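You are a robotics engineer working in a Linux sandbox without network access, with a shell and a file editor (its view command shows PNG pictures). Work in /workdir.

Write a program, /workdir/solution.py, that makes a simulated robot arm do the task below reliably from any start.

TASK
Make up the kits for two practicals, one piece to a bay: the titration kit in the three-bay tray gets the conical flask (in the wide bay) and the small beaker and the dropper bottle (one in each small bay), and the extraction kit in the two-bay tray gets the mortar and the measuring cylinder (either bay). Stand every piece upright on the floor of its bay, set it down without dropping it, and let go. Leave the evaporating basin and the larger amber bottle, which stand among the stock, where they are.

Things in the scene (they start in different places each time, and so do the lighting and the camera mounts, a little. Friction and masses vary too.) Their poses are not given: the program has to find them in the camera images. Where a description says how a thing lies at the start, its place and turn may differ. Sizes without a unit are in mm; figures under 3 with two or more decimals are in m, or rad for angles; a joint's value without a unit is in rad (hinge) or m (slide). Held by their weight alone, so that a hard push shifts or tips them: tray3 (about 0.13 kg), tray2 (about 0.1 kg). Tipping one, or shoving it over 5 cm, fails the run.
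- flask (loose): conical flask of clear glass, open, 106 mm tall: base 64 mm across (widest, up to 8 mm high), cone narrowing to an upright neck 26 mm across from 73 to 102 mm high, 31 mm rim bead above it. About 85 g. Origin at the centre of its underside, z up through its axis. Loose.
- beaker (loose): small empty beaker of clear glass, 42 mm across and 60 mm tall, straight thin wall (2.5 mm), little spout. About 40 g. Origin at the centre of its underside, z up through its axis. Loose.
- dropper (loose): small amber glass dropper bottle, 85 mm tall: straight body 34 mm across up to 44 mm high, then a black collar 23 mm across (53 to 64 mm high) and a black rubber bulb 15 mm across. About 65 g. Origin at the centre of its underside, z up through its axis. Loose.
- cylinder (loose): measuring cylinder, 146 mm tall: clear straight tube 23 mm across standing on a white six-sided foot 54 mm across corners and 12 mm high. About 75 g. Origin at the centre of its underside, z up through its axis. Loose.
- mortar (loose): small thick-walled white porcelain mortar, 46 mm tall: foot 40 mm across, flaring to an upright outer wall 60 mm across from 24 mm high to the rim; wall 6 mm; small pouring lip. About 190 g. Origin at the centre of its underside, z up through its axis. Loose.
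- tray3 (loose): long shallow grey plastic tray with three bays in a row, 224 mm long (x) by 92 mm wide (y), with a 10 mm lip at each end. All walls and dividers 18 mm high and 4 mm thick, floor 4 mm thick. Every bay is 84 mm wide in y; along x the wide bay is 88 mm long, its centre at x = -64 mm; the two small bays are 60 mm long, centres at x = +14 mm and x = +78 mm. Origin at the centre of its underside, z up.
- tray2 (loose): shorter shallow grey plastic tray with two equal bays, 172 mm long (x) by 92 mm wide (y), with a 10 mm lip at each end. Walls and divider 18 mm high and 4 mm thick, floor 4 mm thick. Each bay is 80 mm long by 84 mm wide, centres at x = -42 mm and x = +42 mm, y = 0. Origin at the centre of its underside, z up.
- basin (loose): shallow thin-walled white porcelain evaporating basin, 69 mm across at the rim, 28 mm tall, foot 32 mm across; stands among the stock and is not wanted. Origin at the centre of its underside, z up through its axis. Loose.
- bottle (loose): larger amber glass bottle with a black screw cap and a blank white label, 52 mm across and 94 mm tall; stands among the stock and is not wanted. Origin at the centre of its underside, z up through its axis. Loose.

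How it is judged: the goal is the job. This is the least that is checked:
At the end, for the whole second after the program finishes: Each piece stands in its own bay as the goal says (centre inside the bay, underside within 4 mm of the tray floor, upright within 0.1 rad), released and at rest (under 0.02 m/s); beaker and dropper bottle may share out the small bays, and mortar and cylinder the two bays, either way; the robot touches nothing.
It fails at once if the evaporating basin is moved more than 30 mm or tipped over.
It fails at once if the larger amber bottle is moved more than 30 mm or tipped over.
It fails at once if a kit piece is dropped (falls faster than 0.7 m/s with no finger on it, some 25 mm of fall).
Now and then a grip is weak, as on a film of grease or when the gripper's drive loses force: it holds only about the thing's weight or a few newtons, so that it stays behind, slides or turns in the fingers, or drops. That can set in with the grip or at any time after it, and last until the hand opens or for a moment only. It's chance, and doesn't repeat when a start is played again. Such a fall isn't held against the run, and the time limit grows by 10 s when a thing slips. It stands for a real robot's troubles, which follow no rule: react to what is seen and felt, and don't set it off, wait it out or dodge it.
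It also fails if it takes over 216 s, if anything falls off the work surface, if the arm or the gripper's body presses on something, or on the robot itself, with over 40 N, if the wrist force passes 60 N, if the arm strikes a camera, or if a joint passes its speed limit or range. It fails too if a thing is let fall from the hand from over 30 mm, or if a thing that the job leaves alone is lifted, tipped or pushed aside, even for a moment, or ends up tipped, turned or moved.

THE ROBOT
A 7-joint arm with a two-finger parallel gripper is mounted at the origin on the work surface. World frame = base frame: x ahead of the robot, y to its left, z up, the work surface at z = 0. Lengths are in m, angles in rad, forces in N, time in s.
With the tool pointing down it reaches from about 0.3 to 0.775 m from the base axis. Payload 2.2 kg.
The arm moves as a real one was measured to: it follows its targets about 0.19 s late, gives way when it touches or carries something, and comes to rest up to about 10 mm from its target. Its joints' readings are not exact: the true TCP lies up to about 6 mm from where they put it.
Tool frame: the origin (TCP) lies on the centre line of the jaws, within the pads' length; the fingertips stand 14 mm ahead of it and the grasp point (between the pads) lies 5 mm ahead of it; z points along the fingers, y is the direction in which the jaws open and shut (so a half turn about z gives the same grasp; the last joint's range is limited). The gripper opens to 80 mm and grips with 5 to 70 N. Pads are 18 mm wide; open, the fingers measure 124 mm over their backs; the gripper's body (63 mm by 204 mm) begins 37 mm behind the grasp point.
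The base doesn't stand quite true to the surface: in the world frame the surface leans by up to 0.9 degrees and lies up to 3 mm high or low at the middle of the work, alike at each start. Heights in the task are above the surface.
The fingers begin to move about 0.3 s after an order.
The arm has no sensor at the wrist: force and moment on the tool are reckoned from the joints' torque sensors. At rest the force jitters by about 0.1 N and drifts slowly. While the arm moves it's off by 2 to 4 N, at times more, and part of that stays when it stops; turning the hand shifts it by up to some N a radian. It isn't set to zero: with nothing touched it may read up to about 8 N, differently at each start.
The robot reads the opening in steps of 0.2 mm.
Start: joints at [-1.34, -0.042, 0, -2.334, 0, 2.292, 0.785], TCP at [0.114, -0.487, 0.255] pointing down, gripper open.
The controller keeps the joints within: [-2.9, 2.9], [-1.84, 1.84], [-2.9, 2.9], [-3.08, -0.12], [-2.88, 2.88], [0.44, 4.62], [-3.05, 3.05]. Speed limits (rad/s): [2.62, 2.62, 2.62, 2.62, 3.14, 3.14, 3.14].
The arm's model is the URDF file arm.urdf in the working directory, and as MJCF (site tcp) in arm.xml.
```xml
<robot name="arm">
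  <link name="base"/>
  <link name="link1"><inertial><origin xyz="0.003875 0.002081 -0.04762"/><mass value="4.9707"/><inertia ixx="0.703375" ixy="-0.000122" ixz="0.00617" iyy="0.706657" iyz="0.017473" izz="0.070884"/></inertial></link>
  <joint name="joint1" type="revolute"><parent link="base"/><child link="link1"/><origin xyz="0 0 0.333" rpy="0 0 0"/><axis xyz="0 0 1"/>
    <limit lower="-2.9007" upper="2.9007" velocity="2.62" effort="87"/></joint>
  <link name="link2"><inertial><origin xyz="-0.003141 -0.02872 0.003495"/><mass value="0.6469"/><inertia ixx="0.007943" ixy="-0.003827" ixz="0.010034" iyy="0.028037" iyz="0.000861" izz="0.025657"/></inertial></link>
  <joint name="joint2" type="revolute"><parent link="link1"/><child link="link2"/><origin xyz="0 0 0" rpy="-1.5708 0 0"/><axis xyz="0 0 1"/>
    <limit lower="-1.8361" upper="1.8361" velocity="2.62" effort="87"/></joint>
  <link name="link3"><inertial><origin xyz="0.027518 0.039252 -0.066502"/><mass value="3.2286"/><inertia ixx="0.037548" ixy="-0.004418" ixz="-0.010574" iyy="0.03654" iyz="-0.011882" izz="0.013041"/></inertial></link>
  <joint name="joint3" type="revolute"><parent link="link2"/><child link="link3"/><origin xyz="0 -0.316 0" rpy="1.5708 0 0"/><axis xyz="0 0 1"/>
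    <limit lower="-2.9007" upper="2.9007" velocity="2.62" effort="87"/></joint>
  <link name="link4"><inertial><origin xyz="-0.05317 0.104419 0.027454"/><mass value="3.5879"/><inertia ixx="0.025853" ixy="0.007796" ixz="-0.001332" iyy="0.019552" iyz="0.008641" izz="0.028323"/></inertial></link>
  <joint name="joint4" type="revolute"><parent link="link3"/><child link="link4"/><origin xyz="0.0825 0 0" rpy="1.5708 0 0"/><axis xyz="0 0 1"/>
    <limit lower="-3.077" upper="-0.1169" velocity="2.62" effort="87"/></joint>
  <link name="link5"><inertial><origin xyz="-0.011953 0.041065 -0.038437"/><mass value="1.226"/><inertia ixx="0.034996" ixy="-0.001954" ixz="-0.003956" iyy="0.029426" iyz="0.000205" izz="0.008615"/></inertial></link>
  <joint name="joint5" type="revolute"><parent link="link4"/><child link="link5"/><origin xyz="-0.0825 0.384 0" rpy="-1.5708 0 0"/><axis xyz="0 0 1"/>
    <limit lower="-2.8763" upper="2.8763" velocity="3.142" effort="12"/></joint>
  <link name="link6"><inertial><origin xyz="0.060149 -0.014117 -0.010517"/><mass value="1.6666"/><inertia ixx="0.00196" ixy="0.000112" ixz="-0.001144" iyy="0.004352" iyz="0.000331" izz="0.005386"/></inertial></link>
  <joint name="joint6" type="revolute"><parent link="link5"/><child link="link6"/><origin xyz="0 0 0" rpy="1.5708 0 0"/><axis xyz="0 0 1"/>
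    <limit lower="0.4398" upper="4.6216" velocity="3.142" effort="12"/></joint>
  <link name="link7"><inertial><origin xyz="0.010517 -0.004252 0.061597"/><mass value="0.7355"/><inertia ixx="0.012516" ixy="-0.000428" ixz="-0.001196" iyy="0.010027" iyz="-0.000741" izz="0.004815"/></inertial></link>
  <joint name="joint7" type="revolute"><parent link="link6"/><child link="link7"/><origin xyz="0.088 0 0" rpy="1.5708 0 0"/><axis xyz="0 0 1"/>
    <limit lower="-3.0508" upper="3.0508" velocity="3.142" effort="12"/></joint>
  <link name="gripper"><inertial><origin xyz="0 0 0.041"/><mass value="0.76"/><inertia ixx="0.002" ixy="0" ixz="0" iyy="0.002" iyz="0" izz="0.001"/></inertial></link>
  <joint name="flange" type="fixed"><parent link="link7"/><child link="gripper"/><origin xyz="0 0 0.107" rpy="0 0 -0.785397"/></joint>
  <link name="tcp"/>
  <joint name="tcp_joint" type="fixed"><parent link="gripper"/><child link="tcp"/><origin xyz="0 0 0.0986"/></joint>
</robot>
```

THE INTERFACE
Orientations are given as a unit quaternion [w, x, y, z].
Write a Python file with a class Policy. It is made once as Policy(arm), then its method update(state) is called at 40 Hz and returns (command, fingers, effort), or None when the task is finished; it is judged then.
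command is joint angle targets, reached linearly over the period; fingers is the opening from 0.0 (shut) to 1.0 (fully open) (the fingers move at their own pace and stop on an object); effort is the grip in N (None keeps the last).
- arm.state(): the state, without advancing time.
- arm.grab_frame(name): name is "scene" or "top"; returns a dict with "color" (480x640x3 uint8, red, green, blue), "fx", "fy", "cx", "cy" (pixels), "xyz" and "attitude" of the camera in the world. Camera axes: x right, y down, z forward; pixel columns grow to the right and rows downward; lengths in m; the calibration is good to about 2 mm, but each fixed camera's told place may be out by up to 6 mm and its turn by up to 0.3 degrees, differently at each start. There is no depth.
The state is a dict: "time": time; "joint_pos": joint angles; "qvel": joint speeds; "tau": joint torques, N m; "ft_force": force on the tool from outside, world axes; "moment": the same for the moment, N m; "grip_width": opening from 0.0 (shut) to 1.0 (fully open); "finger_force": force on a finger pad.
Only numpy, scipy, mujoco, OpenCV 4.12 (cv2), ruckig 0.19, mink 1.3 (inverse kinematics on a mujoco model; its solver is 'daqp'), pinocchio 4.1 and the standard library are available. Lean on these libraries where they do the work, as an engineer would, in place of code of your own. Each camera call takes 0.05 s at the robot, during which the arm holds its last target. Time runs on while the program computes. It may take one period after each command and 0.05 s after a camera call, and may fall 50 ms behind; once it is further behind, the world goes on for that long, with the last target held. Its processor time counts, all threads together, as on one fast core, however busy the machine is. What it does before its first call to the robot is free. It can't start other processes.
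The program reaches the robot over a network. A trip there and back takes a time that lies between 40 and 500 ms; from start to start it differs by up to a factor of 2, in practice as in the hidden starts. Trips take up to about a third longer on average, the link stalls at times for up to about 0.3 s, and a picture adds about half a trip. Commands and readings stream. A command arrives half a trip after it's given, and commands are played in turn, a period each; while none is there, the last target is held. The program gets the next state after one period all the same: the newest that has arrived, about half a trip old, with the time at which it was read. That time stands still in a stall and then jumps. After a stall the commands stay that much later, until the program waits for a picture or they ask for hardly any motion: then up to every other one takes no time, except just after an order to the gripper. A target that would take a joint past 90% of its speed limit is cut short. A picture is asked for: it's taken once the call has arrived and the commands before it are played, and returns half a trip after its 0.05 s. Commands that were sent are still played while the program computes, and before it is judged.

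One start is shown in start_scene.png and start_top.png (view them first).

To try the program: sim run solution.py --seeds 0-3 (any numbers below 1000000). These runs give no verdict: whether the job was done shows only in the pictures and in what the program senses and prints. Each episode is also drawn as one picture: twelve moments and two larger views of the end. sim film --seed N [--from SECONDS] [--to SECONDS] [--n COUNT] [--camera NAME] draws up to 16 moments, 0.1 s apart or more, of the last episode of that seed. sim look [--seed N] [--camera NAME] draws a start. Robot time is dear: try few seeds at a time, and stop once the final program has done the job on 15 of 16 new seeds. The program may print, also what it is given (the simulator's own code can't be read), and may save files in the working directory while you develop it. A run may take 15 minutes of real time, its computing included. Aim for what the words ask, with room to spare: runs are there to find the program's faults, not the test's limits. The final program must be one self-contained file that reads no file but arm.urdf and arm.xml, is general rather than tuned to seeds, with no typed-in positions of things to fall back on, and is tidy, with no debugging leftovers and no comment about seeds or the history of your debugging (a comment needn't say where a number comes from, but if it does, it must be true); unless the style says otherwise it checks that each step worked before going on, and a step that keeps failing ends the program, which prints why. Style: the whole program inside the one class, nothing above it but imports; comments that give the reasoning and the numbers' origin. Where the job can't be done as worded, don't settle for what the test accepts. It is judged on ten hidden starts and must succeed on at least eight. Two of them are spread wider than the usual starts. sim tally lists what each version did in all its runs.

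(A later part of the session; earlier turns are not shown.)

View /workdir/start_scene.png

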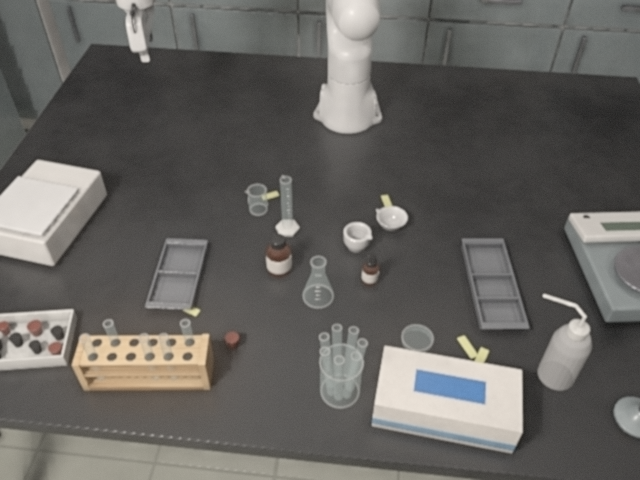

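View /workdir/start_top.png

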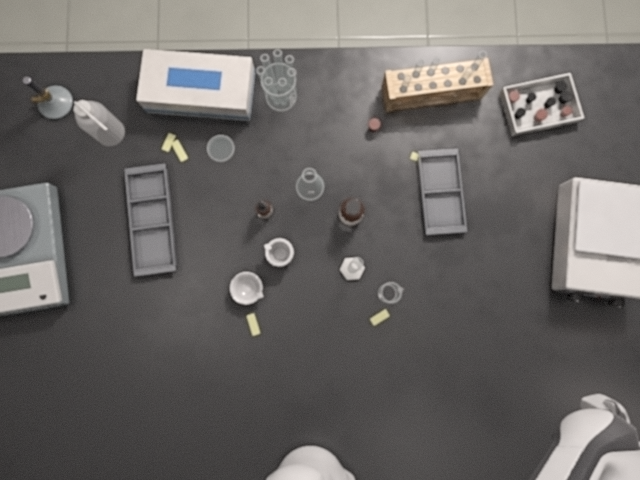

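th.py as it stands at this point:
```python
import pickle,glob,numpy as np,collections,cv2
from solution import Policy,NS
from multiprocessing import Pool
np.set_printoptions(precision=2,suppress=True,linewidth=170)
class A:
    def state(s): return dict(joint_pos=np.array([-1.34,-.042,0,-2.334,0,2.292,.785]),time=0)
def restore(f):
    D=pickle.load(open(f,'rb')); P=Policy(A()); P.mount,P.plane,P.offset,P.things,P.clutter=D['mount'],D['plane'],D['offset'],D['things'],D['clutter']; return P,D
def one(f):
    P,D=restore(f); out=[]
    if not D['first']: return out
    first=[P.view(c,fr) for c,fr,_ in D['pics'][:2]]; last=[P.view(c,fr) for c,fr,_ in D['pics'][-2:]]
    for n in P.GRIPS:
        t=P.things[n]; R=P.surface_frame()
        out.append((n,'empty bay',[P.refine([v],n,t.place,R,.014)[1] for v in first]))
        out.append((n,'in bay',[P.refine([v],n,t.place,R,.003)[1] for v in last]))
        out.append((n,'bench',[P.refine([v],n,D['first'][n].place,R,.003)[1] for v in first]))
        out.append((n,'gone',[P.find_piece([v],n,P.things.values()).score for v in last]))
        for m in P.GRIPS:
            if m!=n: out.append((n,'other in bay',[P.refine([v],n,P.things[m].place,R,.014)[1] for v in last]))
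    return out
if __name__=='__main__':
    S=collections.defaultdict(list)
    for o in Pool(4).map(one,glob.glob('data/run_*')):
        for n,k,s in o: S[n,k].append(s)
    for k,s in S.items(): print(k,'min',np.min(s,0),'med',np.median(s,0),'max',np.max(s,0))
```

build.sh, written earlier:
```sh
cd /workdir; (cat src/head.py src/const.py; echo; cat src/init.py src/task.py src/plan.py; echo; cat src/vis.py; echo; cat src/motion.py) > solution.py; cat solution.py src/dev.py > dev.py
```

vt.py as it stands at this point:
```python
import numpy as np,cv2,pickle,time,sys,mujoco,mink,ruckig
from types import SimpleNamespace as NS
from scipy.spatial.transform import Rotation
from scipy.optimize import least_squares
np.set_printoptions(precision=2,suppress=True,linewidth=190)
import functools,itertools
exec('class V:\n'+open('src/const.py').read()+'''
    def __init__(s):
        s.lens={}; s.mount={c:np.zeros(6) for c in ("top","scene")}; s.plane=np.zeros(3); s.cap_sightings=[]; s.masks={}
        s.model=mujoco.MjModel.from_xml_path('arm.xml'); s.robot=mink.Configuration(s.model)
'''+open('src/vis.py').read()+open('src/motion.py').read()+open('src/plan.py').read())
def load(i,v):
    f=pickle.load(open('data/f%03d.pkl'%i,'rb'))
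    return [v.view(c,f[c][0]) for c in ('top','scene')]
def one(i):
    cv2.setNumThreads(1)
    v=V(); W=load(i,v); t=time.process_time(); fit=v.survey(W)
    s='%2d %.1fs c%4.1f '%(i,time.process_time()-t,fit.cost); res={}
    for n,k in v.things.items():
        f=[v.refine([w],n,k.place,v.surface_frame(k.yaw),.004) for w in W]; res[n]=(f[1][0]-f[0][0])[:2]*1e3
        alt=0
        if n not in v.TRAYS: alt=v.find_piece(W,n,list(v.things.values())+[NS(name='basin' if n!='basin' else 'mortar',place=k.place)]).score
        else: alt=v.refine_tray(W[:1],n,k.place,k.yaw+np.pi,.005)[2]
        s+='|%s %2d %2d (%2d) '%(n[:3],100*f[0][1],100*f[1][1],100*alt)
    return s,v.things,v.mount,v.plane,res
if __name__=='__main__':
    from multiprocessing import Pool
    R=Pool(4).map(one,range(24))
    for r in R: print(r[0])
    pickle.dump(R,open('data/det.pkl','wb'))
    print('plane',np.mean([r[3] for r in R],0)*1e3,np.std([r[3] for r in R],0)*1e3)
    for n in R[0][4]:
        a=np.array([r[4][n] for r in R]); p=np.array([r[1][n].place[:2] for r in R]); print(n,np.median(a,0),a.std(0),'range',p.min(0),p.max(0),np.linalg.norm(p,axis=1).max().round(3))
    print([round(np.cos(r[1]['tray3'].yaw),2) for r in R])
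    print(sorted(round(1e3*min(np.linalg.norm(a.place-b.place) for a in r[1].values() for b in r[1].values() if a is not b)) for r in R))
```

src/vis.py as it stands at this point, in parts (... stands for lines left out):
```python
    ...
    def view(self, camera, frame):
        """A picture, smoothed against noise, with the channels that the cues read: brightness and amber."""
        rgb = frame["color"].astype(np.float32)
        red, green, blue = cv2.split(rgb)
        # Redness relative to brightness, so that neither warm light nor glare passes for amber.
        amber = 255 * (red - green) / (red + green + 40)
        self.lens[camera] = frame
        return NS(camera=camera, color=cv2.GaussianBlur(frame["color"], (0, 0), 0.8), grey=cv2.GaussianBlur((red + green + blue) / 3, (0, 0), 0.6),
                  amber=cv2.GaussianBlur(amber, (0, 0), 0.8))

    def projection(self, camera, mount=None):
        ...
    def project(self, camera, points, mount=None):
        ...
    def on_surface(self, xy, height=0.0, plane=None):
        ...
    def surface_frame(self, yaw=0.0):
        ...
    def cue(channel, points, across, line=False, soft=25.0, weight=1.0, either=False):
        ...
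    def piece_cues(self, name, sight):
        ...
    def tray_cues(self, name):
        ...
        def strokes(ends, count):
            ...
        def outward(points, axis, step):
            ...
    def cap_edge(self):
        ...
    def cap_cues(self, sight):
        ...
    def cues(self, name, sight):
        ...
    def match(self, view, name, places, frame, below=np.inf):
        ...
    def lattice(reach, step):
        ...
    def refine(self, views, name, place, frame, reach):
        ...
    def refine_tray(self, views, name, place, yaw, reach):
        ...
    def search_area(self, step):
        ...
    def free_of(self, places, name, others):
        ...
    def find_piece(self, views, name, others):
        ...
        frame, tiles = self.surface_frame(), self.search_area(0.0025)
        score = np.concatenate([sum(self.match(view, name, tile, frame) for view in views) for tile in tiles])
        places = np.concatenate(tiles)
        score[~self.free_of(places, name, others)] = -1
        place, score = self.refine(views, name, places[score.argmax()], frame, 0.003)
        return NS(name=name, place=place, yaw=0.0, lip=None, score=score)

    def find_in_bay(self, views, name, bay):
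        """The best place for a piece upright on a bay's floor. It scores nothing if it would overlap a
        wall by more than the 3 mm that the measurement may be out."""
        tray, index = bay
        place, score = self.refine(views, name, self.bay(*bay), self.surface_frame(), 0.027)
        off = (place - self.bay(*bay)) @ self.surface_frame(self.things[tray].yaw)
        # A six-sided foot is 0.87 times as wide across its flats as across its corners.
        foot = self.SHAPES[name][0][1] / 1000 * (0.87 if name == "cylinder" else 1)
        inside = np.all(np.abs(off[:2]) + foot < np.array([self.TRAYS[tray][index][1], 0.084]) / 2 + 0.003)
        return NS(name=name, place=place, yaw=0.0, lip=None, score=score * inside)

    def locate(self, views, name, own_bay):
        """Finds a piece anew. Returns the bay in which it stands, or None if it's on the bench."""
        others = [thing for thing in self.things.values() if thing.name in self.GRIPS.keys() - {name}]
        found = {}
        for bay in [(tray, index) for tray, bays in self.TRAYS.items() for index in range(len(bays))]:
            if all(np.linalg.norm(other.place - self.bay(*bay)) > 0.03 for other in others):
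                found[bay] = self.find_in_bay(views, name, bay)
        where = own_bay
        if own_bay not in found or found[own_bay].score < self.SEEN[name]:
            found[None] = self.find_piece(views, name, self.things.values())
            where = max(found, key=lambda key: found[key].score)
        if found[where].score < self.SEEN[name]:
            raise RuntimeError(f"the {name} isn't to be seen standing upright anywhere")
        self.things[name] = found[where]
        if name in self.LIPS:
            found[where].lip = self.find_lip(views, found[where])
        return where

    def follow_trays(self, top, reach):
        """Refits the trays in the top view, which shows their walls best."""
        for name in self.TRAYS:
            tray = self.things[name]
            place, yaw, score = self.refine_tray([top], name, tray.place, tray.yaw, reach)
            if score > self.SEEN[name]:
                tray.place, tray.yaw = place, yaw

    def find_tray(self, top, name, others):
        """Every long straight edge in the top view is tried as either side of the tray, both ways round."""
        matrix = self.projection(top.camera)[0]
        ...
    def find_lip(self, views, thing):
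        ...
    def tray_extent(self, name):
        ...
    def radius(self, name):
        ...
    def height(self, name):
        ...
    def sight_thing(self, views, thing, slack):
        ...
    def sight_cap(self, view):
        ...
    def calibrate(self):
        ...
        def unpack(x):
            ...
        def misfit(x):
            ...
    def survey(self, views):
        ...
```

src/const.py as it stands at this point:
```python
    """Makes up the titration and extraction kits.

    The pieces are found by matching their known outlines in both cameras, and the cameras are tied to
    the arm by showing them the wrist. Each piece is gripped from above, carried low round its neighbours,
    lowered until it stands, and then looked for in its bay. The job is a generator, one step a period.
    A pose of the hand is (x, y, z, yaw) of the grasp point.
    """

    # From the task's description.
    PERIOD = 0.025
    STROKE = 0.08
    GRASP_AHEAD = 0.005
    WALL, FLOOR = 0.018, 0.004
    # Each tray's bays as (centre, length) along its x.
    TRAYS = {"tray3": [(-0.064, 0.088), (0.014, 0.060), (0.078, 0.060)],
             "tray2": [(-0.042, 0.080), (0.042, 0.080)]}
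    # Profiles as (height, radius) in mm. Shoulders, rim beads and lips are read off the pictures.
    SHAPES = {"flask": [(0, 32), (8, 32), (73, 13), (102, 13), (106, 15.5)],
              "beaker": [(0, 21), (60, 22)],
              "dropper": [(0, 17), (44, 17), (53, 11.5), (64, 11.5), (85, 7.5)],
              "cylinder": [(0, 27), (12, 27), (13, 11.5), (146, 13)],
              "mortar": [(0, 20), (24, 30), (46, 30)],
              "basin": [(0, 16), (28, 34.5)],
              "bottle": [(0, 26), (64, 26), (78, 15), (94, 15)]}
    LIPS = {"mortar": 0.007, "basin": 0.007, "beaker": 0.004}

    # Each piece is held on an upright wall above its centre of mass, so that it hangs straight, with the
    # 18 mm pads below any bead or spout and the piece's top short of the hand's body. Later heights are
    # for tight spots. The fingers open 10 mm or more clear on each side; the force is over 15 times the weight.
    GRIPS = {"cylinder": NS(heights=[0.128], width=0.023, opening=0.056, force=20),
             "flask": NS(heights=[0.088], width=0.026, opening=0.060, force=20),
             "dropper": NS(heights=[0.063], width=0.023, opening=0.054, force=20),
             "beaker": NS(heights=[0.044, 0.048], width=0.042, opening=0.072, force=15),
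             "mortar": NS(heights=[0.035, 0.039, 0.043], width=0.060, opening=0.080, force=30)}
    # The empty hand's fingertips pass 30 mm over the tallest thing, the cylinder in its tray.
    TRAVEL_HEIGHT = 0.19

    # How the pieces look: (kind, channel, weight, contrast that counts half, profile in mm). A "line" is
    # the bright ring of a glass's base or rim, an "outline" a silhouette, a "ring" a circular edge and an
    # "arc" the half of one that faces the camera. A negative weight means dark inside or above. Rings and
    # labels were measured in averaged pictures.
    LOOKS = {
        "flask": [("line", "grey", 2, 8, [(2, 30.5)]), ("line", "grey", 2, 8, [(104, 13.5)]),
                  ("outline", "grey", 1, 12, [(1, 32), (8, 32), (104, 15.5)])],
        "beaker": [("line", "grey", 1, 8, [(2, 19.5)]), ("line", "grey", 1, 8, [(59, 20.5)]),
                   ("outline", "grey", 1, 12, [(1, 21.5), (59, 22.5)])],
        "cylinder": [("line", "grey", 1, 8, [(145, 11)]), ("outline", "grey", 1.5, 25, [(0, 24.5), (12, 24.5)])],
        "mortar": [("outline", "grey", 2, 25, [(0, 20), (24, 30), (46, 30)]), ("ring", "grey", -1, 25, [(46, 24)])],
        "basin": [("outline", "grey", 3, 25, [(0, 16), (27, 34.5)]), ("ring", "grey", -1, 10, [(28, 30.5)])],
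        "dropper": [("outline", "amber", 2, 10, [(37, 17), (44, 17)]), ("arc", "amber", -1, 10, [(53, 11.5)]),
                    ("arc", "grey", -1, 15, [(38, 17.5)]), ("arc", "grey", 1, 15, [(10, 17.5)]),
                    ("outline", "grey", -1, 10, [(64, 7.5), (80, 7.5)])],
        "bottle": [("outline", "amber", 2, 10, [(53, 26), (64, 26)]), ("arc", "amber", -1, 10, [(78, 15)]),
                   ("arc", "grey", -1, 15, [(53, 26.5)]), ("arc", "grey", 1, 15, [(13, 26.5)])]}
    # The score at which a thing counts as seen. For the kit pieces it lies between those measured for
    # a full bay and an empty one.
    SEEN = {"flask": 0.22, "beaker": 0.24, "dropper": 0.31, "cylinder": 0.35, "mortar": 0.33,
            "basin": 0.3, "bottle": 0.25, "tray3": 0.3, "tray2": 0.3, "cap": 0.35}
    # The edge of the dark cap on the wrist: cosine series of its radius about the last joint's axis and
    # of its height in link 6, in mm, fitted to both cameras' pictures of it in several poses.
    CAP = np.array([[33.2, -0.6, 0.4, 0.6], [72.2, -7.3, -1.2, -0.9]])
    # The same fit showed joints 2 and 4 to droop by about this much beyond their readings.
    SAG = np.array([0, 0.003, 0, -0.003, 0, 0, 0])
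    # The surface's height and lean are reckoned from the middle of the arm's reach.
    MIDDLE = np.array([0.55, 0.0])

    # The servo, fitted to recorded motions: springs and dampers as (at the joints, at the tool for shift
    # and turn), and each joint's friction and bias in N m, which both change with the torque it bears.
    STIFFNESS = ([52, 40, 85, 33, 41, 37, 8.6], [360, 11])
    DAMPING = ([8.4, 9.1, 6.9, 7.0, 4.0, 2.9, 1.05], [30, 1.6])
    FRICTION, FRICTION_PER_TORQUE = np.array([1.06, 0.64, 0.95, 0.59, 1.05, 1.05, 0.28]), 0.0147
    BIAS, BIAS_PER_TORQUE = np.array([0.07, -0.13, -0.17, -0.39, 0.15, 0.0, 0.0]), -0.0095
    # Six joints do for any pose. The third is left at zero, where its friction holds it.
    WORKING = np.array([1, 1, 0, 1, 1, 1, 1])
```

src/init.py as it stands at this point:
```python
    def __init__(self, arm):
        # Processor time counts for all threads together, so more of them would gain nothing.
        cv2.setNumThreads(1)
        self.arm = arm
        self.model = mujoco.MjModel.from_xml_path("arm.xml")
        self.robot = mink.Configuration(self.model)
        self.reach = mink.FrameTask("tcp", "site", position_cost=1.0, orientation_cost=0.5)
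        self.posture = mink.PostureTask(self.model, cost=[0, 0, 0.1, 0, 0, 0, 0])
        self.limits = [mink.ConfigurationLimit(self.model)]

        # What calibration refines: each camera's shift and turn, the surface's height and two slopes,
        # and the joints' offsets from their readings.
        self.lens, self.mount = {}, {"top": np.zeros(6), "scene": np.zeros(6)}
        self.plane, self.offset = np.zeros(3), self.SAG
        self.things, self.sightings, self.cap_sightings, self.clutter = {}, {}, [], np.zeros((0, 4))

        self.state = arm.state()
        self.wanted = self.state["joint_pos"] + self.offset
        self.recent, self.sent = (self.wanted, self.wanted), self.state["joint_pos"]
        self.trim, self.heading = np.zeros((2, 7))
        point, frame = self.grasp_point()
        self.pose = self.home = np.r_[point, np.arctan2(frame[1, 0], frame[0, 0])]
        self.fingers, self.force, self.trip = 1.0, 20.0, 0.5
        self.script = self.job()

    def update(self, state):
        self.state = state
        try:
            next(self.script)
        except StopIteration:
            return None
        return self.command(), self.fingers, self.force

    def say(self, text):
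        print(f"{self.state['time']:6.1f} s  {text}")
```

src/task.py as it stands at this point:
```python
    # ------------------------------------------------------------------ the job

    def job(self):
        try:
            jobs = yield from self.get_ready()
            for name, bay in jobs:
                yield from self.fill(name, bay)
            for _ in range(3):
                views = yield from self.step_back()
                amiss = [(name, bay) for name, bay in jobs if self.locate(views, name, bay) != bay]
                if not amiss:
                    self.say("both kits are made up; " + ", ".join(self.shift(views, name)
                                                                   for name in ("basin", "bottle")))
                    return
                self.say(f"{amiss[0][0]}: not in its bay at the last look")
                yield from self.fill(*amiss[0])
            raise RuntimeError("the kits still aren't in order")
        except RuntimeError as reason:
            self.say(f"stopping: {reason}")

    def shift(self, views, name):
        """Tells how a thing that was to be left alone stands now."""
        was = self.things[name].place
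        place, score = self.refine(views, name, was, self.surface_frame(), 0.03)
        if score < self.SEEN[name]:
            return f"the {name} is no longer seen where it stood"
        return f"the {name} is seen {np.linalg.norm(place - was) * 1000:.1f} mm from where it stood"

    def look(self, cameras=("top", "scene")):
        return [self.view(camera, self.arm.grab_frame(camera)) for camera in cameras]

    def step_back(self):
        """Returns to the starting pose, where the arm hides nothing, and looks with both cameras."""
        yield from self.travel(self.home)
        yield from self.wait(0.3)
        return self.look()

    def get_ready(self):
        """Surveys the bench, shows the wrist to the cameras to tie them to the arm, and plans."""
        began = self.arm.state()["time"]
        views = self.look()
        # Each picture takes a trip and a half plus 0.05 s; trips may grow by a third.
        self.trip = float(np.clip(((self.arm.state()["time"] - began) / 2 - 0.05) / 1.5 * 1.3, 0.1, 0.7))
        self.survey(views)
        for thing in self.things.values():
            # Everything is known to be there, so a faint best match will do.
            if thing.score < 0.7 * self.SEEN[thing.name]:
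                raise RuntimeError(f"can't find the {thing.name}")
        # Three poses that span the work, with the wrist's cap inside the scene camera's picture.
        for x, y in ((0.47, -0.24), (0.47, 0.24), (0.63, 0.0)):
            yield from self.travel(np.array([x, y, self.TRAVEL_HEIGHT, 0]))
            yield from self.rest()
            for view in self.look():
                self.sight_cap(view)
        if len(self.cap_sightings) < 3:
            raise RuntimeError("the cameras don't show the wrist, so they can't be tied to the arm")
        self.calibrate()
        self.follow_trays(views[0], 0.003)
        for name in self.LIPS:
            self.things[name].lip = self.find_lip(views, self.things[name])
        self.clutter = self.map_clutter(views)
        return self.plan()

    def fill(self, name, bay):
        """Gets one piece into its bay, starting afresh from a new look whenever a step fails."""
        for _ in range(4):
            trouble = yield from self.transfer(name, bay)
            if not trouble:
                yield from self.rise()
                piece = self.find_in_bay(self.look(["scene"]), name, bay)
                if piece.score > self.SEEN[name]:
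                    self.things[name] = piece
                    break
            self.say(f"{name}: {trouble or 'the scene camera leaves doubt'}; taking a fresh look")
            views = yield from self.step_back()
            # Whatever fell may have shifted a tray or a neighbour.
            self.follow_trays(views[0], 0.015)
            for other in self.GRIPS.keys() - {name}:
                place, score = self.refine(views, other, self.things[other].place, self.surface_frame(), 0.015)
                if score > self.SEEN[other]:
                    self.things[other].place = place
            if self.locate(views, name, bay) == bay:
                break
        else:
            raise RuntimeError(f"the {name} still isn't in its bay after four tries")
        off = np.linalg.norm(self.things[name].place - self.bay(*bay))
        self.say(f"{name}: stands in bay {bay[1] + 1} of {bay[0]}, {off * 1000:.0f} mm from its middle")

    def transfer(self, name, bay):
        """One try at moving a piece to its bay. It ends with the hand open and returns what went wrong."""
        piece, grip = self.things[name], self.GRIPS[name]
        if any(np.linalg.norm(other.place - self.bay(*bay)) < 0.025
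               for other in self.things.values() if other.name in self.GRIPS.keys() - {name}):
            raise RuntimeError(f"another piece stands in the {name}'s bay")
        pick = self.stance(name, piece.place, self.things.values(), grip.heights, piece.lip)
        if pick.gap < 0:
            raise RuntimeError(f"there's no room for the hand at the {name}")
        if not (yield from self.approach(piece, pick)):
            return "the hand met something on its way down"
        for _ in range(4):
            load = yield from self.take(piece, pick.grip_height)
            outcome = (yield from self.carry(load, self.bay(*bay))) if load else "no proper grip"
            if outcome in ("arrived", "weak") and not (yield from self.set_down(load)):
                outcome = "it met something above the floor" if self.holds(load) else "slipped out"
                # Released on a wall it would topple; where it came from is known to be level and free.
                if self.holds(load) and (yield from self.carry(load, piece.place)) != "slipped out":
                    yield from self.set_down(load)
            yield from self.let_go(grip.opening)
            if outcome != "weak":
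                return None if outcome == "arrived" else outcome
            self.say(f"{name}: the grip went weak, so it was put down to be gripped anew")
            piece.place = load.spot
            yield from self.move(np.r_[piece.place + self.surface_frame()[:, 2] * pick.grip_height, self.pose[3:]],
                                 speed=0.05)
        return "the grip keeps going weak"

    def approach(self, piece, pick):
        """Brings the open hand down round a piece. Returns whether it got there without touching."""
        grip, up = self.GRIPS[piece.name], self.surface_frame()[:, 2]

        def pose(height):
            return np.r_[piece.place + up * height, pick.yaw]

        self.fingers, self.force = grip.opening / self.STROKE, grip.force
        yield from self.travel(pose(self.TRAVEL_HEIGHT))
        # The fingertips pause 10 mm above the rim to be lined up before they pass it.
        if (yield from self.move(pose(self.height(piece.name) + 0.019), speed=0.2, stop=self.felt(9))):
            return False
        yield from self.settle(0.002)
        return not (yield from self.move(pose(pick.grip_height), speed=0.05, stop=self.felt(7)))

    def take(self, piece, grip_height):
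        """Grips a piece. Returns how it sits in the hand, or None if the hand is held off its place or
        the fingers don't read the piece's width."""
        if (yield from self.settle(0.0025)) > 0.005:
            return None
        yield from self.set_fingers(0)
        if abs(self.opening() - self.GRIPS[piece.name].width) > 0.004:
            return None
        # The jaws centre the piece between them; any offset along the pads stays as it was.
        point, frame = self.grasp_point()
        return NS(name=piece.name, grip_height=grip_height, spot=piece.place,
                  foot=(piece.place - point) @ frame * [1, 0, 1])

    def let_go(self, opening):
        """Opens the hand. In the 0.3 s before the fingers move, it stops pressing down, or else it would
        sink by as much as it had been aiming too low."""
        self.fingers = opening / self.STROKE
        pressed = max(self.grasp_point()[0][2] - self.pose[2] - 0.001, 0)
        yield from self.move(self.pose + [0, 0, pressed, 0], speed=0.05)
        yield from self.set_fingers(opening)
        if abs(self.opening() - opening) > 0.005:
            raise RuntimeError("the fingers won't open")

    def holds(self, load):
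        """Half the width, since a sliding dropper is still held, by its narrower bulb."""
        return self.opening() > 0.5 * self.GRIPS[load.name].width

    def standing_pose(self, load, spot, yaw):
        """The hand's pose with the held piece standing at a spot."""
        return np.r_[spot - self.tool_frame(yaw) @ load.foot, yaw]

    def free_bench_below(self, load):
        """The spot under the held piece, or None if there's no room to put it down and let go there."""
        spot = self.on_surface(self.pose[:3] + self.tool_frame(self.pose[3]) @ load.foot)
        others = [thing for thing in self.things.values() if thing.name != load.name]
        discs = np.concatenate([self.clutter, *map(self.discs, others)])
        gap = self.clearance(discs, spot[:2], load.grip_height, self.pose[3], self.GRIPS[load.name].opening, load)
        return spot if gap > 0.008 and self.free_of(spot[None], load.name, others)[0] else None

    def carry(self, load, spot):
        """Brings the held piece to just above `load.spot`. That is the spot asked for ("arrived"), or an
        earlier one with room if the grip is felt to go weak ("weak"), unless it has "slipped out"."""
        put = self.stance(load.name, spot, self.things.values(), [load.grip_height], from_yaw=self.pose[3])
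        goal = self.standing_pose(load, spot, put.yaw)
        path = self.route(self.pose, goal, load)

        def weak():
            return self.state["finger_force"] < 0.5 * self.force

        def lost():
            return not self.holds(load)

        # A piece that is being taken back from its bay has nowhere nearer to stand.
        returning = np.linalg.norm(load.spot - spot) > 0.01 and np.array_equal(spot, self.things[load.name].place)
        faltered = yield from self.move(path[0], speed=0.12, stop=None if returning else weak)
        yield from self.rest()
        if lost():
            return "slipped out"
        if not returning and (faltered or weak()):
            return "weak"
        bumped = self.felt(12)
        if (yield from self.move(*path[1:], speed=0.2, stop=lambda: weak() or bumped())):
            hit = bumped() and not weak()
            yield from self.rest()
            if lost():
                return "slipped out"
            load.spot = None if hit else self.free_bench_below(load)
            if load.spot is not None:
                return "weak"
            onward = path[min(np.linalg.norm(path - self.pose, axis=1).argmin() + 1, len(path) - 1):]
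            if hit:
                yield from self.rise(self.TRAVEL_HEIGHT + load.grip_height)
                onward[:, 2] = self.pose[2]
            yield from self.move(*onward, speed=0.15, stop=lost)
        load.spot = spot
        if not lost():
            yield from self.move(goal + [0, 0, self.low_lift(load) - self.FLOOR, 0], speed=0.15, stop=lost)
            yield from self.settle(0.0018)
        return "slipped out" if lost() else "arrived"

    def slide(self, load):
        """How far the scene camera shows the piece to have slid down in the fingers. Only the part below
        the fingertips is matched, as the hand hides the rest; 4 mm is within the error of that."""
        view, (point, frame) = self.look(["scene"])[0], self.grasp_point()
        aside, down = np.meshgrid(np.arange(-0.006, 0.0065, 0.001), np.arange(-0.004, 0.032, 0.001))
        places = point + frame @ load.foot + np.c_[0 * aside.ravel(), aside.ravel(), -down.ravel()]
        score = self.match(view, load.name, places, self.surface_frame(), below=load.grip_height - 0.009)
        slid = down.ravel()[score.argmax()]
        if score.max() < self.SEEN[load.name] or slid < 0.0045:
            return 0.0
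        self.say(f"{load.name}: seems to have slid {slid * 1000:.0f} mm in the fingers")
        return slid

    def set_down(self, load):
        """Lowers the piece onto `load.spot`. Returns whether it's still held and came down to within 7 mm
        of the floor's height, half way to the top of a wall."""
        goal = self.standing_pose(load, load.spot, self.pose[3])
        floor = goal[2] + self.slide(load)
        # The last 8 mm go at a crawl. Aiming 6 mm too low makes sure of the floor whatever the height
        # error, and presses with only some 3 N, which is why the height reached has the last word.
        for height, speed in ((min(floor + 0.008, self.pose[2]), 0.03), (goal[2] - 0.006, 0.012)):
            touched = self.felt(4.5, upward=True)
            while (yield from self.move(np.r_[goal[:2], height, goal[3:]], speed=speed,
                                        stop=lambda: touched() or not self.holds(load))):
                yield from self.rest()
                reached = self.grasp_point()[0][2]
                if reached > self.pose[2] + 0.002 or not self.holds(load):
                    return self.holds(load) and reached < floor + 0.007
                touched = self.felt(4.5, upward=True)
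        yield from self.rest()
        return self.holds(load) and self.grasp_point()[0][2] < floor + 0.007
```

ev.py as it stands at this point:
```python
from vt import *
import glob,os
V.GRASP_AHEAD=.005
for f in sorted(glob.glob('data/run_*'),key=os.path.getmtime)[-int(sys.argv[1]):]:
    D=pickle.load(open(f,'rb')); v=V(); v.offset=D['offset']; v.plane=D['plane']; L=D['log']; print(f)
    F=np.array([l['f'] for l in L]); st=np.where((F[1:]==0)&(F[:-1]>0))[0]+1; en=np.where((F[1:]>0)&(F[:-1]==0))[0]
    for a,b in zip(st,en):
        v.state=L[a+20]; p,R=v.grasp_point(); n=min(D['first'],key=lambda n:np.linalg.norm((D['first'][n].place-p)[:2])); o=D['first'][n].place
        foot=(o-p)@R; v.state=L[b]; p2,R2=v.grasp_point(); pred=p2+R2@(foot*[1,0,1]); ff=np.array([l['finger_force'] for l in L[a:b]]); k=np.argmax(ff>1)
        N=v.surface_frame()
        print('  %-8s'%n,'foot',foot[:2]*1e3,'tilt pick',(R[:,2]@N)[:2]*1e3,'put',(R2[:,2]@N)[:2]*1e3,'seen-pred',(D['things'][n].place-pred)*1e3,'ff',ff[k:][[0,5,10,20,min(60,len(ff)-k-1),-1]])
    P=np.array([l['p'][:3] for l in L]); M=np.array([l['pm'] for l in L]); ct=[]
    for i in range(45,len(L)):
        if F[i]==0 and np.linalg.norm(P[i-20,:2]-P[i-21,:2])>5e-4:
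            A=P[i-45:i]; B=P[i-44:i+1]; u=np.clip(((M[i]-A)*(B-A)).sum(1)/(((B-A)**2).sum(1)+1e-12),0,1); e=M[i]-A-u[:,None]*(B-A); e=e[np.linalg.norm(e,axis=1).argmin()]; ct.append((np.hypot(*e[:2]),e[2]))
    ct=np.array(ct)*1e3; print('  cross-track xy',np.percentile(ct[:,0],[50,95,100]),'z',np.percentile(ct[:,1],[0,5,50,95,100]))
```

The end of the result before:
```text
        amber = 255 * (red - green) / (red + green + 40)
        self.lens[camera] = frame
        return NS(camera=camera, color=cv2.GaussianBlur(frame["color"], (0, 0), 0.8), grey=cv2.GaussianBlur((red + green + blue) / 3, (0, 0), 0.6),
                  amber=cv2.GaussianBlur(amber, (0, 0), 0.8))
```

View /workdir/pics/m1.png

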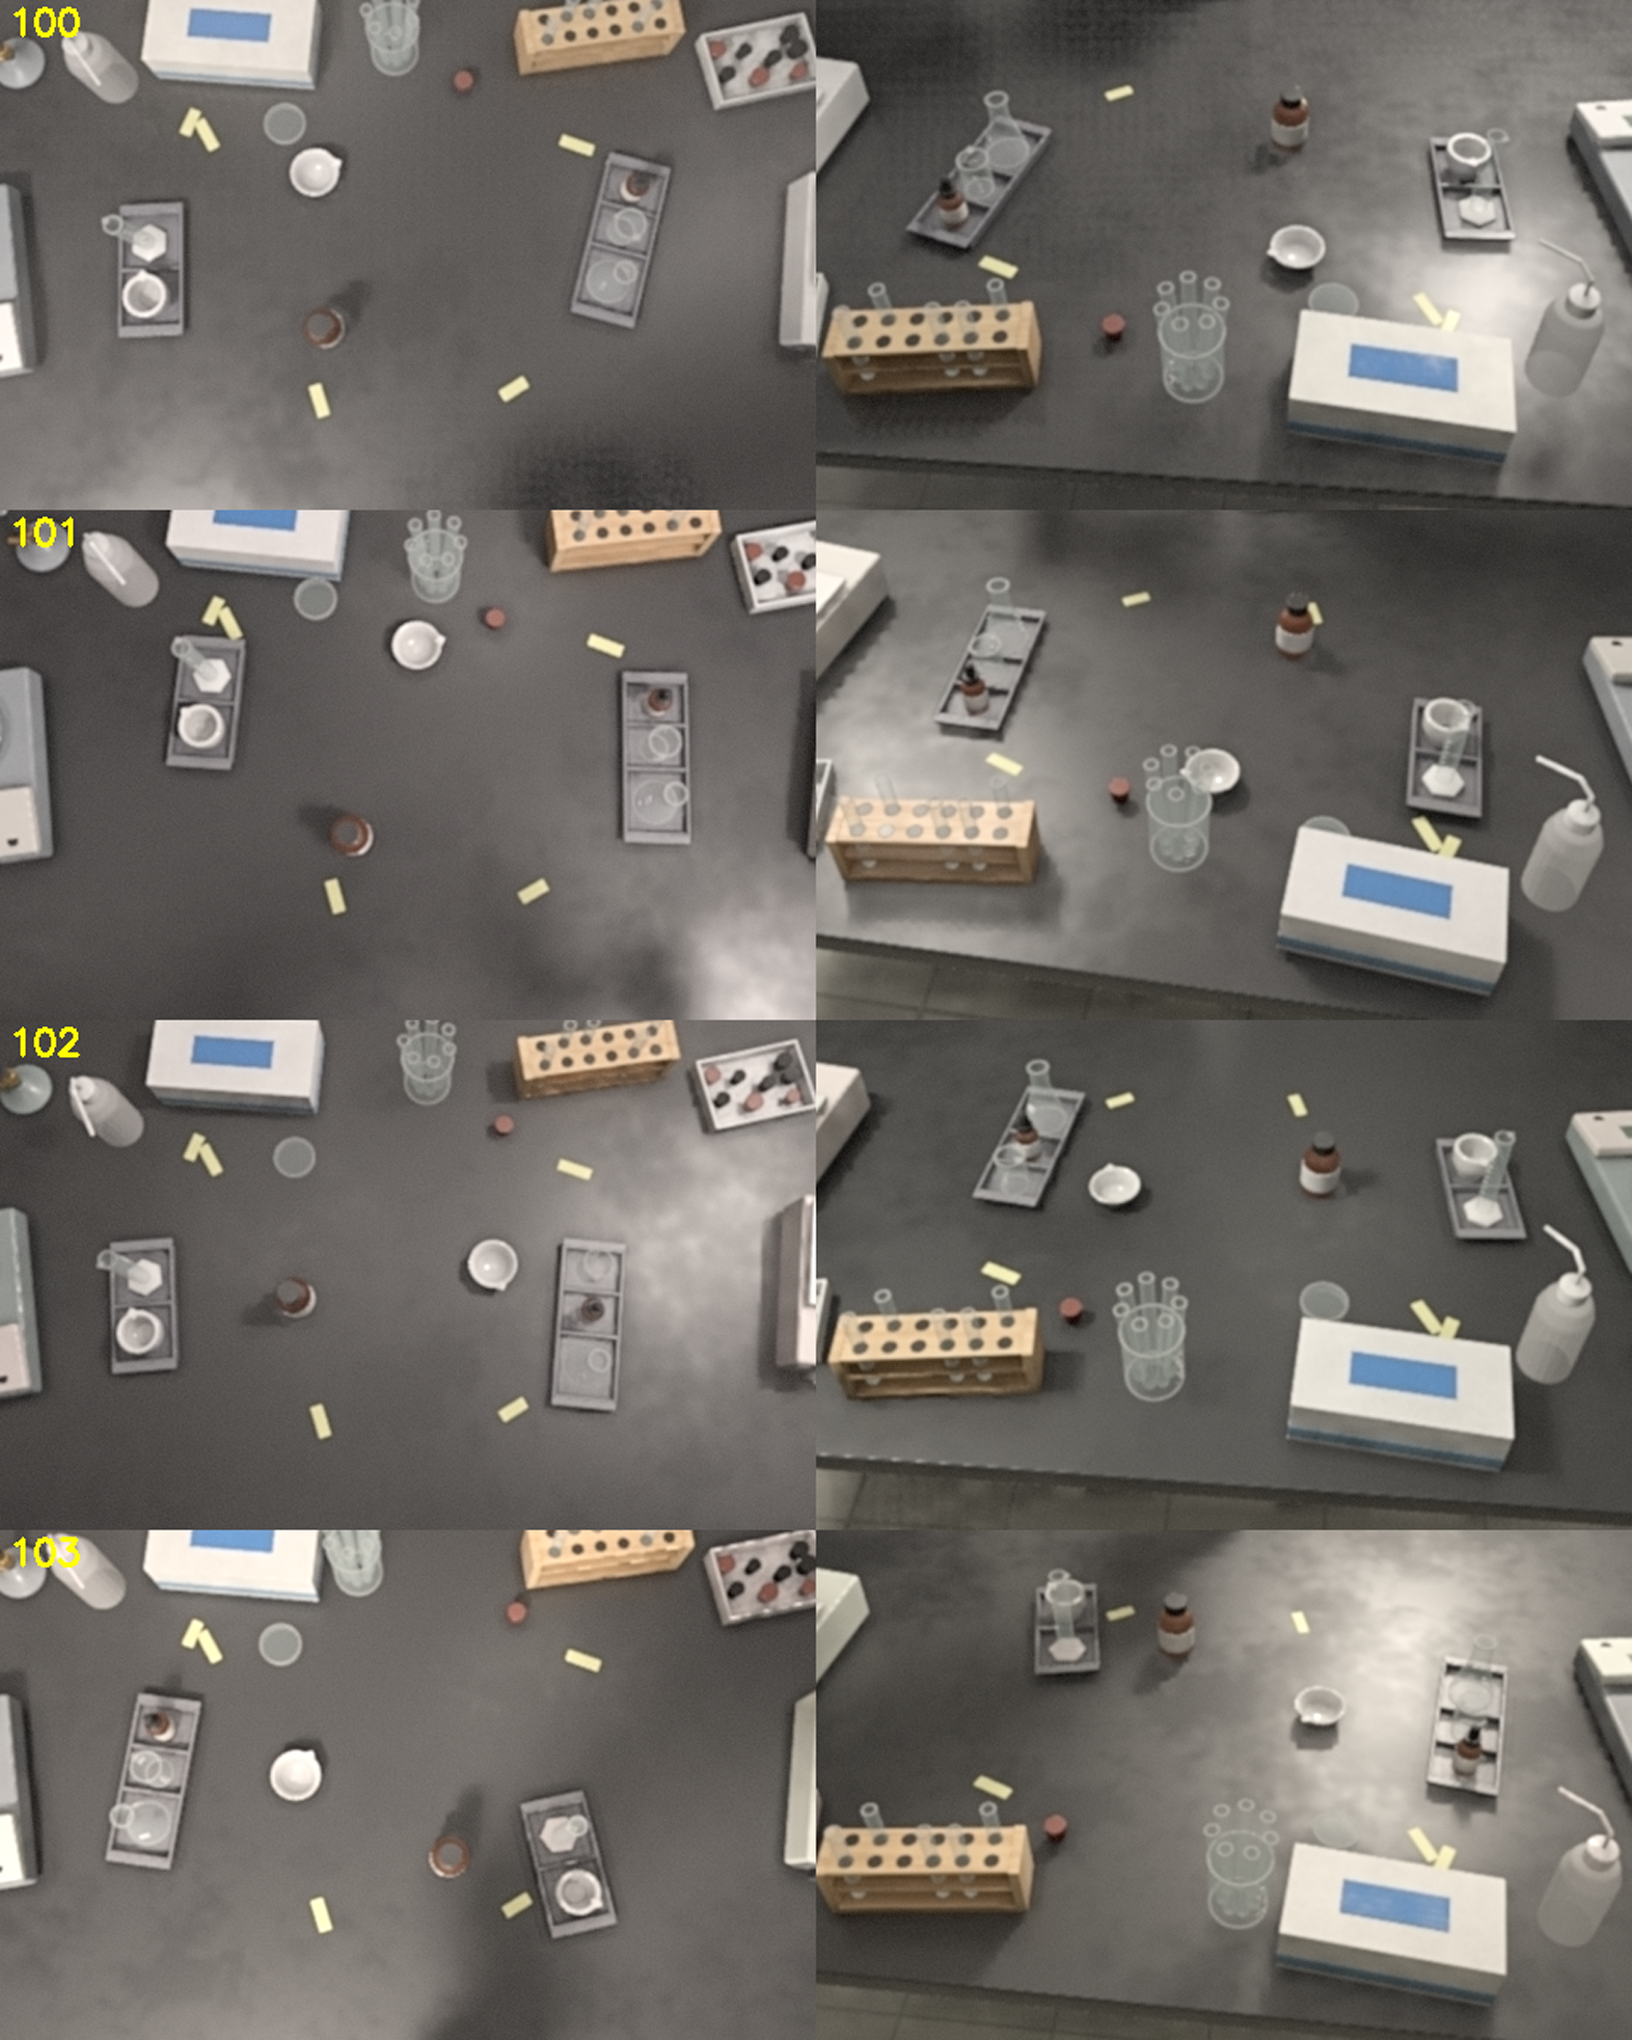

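```bash
cd /workdir; python - <<'E'
def sub(f,*pairs):
    s=open(f).read()
    for a,b in pairs:
        assert a in s,(f,a); s=s.replace(a,b)
    open(f,'w').write(s)
s=open('src/vis.py').read()
a=s.index("    def find_in_bay"); b=s.index("    def follow_trays")
s=s[:a]+'''    def find_in_bay(self, views, name, bay):
        """The best place for a piece upright on a bay's floor, give or take 2 mm of measuring error."""
        tray, index = bay
        # A six-sided foot is 0.87 times as wide across its flats as across its corners.
        foot = self.SHAPES[name][0][1] / 1000 * (0.87 if name == "cylinder" else 1)
        play = np.array([self.TRAYS[tray][index][1], self.BAY_WIDTH]) / 2 - foot + 0.002
        offsets = self.lattice(0.03, 0.0015)
        frame = self.surface_frame(self.things[tray].yaw)
        places = self.bay(*bay) + offsets[np.all(np.abs(offsets) < play, axis=1)] @ frame[:, :2].T
        best = sum(self.match(view, name, places, frame) for view in views).argmax()
        place, score = self.refine(views, name, places[best], frame, 0)
        return NS(name=name, place=place, yaw=0.0, lip=None, score=score)

    def locate(self, views, name, own_bay, set_down):
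        """Finds a piece anew. Returns the bay in which it stands, or None if it's on the bench. Glass is
        faint in a glaring tray, so if it was felt to be `set_down` in its own bay, it need only match
        there clearly better than the empty bay did."""
        others = [thing for thing in self.things.values() if thing.name in self.GRIPS.keys() - {name}]
        bays = [(tray, index) for tray, bays in self.TRAYS.items() for index in range(len(bays))]
        found = {bay: self.find_in_bay(views, name, bay) for bay in bays
                 if bay == own_bay or all(np.linalg.norm(other.place - self.bay(*bay)) > 0.03 for other in others)}
        where, needed = own_bay, self.SEEN[name]
        if set_down:
            needed = min(needed, self.find_in_bay(self.first_views, name, own_bay).score + 0.05)
        if found[own_bay].score < needed:
            found[None] = self.find_piece(views, name, self.things.values())
            where = max(found, key=lambda key: found[key].score)
            if found[where].score < self.SEEN[name]:
                raise RuntimeError(f"the {name} isn't to be seen standing upright anywhere")
        self.things[name] = found[where]
        if name in self.LIPS:
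            found[where].lip = self.find_lip(views, found[where])
        return where

'''+s[b:]
open('src/vis.py','w').write(s)
sub('src/vis.py',('''0.8), grey=cv2.GaussianBlur((red + green + blue) / 3, (0, 0), 0.6),
''','''0.8),
                  grey=cv2.GaussianBlur((red + green + blue) / 3, (0, 0), 0.6),
'''))
sub('src/const.py',("    WALL, FLOOR = 0.018, 0.004","    WALL, FLOOR, BAY_WIDTH = 0.018, 0.004, 0.084"))
sub('src/init.py',("        self.things, self.sightings, self.cap_sightings, self.clutter = {}, {}, [], np.zeros((0, 4))","        self.things, self.sightings, self.cap_sightings = {}, {}, []\n        self.first_views, self.clutter = [], np.zeros((0, 4))"))
sub('src/task.py',("self.locate(views, name, bay) != bay","self.locate(views, name, bay, True) != bay"),("self.locate(views, name, bay) == bay","self.locate(views, name, bay, not trouble) == bay"),("        views = self.look()\n        # Each","        views = self.first_views = self.look()\n        # Each"))
E
sh build.sh; sim run dev.py --seeds 102,103 | grep -v " \. "; cat > th2.py <<'E'
from th import *
def one(f):
    P,D=restore(f); out=[]
    if 'made up' not in D['msgs'][-1][1] and len(D['msgs'])<12: return out
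    first=[P.view(c,fr) for c,fr,_ in D['pics'][:2]]; last=[P.view(c,fr) for c,fr,_ in D['pics'][-2:]]
    for n in P.GRIPS:
        b=min([(t,i) for t in P.TRAYS for i in range(len(P.TRAYS[t]))],key=lambda b:np.linalg.norm(P.bay(*b)-P.things[n].place))
        out.append((n,P.find_in_bay(last,n,b).score,P.find_in_bay(first,n,b).score))
    return out
if __name__=='__main__':
    S=collections.defaultdict(list)
    for o in Pool(4).map(one,glob.glob('data/run_*')):
        for n,a,b in o: S[n].append((a,b,a-b))
    for k,s in S.items(): s=np.array(s); print(k,len(s),'full',np.sort(s[:,0])[:4],'empty',np.sort(s[:,1])[-3:],'diff',np.sort(s[:,2])[:3])
E
OMP_NUM_THREADS=1 python th2.py
```

```text
seed 102: ran (99.76 s, 2.72 s of it while the program computed)
  peaks (forces smoothed over 0.04 s; joint_speed as a share of its limit): {'wrist_N': 4.64, 'joint_speed': 0.45}
  printed:
      12.0 s  trip 0.17 caps 6 plane [ 0.7  2.9 -3.6] off [ 0.9  2.8  1.1 -3.1 -0.3  0.   0. ] plan 0.2s [('cyl', 0), ('fla', 0), ('dro', 1), ('bea', 2), ('mor', 1)]
      26.9 s  cylinder: stands in bay 1 of tray2, 2 mm from its middle
      43.2 s  flask: stands in bay 1 of tray3, 1 mm from its middle
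      60.5 s  dropper: stands in bay 2 of tray3, 2 mm from its middle
      76.2 s  beaker: stands in bay 3 of tray3, 2 mm from its middle
      93.3 s  mortar: stands in bay 2 of tray2, 3 mm from its middle
      97.7 s  both kits are made up; the basin is seen 0.4 mm from where it stood, the bottle is seen 0.4 mm from where it stood
    key 3396188
seed 103: stopped at 55.18 s: the program stopped with an error, or used up its computing time (55.18 s, 4.31 s of it while the program computed)
  peaks (forces smoothed over 0.04 s; joint_speed as a share of its limit): {'wrist_N': 4.93, 'joint_speed': 0.37}
  printed:
    /workdir/dev.py:657: RuntimeWarning: Mean of empty slice.
      sight = (centre - places.mean(axis=0)) @ frame
    numpy/_core/_methods.py:136: RuntimeWarning: invalid value encountered in divide
      ret = um.true_divide(
    Traceback (most recent call last):
      File "/workdir/dev.py", line 1075, in update
        r=Base.update(s,st)
      File "/workdir/dev.py", line 119, in update
        next(self.script)
        ~~~~^^^^^^^^^^^^^
      File "/workdir/dev.py", line 133, in job
        yield from self.fill(name, bay)
      File "/workdir/dev.py", line 208, in fill
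        if self.locate(views, name, bay, not trouble) == bay:
           ~~~~~~~~~~~^^^^^^^^^^^^^^^^^^^^^^^^^^^^^^^
      File "/workdir/dev.py", line 748, in locate
        found = {bay: self.find_in_bay(views, name, bay) for bay in bays
                      ~~~~~~~~~~~~~~~~^^^^^^^^^^^^^^^^^^
      File "/workdir/dev.py", line 738, in find_in_bay
        best = sum(self.match(view, name, places, frame) for view in views).argmax()
               ~~~^^^^^^^^^^^^^^^^^^^^^^^^^^^^^^^^^^^^^^^^^^^^^^^^^^^^^^^^^
      File "/workdir/dev.py", line 738, in <genexpr>
        best = sum(self.match(view, name, places, frame) for view in views).argmax()
                   ~~~~~~~~~~^^^^^^^^^^^^^^^^^^^^^^^^^^^
      File "/workdir/dev.py", line 673, in match
        return np.maximum(total / weights, 0)
                          ~~~~~~^~~~~~~~~
    ZeroDivisionError: float division by zero
      13.8 s  trip 0.23 caps 6 plane [ 1.  -1.  -1.8] off [ 0.3  3.6  0.3 -4.9 -0.1  0.1  0. ] plan 0.2s [('cyl', 0), ('fla', 0), ('dro', 2), ('mor', 1), ('bea', 1)]
      30.1 s  cylinder: stands in bay 1 of tray2, 1 mm from its middle
      49.8 s  flask: the scene camera leaves doubt; taking a fresh look
seed 102 drawn, picture: /workdir/pics/film_52_102.png
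seed 103 drawn, picture: /workdir/pics/film_52_103.png
2 run
cylinder 14 full [0.52 0.53 0.57 0.57] empty [0.18 0.18 0.19] diff [0.37 0.37 0.39]
flask 14 full [0.32 0.32 0.36 0.36] empty [0.03 0.03 0.04] diff [0.28 0.31 0.32]
dropper 14 full [0.44 0.46 0.48 0.48] empty [0.13 0.14 0.14] diff [0.33 0.35 0.36]
beaker 14 full [0.23 0.31 0.31 0.32] empty [0.08 0.08 0.08] diff [0.15 0.25 0.25]
mortar 14 full [0.54 0.56 0.58 0.59] empty [0.22 0.23 0.24] diff [0.31 0.32 0.37]
```

```bash
cd /workdir; python - <<'E'
s=open('src/vis.py').read()
s=s.replace("play = np.array([self.TRAYS[tray][index][1], self.BAY_WIDTH]) / 2 - foot + 0.002","play = np.maximum(np.array([self.TRAYS[tray][index][1], self.BAY_WIDTH]) / 2 - foot, 0) + 0.002")
open('src/vis.py','w').write(s)
E
sh build.sh; cat > th3.py <<'E'
from th import *
import copy
def one(f):
    P,D=restore(f); out=[]
    if 'made up' not in D['msgs'][-1][1]: return out
    first=P.first_views=[P.view(c,fr) for c,fr,_ in D['pics'][:2]]; last=[P.view(c,fr) for c,fr,_ in D['pics'][-2:]]
    B=[(t,i) for t in P.TRAYS for i in range(len(P.TRAYS[t]))]
    for T in (D['things'],D['first']):
        for t in T.values(): t.lip=getattr(t,'lip',None)
    for n in P.GRIPS:
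        P.things=copy.deepcopy(D['things']); b=min(B,key=lambda b:np.linalg.norm(P.bay(*b)-P.things[n].place))
        out.append(('own',P.locate(last,n,b,True)==b))
        P.things=copy.deepcopy(D['first']); w=P.locate(first,n,b,False); out.append(('bench',w is None and np.linalg.norm(P.things[n].place-D['first'][n].place)<.003))
        P.things=copy.deepcopy(D['first']); out.append(('not fooled',P.locate(first,n,b,True) is None))
    P.follow_trays(last[0],.015); out+=[('tray',np.linalg.norm(P.things[t].place-D['first'][t].place)<.0015) for t in P.TRAYS]
    return out
if __name__=='__main__': print(collections.Counter((k,bool(v)) for o in Pool(4).map(one,glob.glob('data/run_*')) for k,v in o))
E
OMP_NUM_THREADS=1 python th3.py; awk 'length>120{print FILENAME": "FNR}' solution.py; sim run solution.py --seeds 200-203 | grep -v "drawn\|stands in bay.* [0-4] mm"
```

```text
Counter({('own', True): 70, ('bench', True): 70, ('not fooled', True): 70, ('tray', True): 28})
seed 200: ran (114.56 s, 2.67 s of it while the program computed)
  peaks (forces smoothed over 0.04 s; joint_speed as a share of its limit): {'wrist_N': 4.64, 'joint_speed': 0.35}
  printed:
     111.8 s  both kits are made up; the basin is seen 0.8 mm from where it stood, the bottle is seen 0.0 mm from where it stood
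seed 201: ran (114.78 s, 3.21 s of it while the program computed)
  peaks (forces smoothed over 0.04 s; joint_speed as a share of its limit): {'wrist_N': 4.41, 'joint_speed': 0.42}
  printed:
      83.2 s  beaker: the scene camera leaves doubt; taking a fresh look
     112.1 s  both kits are made up; the basin is seen 0.9 mm from where it stood, the bottle is seen 0.0 mm from where it stood
seed 202: ran (102.18 s, 2.58 s of it while the program computed)
  peaks (forces smoothed over 0.04 s; joint_speed as a share of its limit): {'wrist_N': 3.76, 'joint_speed': 0.39}
  printed:
      99.9 s  both kits are made up; the basin is seen 0.9 mm from where it stood, the bottle is seen 0.4 mm from where it stood
seed 203: ran (114.52 s, 2.54 s of it while the program computed)
  peaks (forces smoothed over 0.04 s; joint_speed as a share of its limit): {'wrist_N': 3.41, 'joint_speed': 0.35}
  printed:
      48.8 s  flask: the scene camera leaves doubt; taking a fresh look
      84.9 s  beaker: the scene camera leaves doubt; taking a fresh look
     112.2 s  both kits are made up; the basin is seen 0.7 mm from where it stood, the bottle is seen 0.7 mm from where it stood
4 run
```

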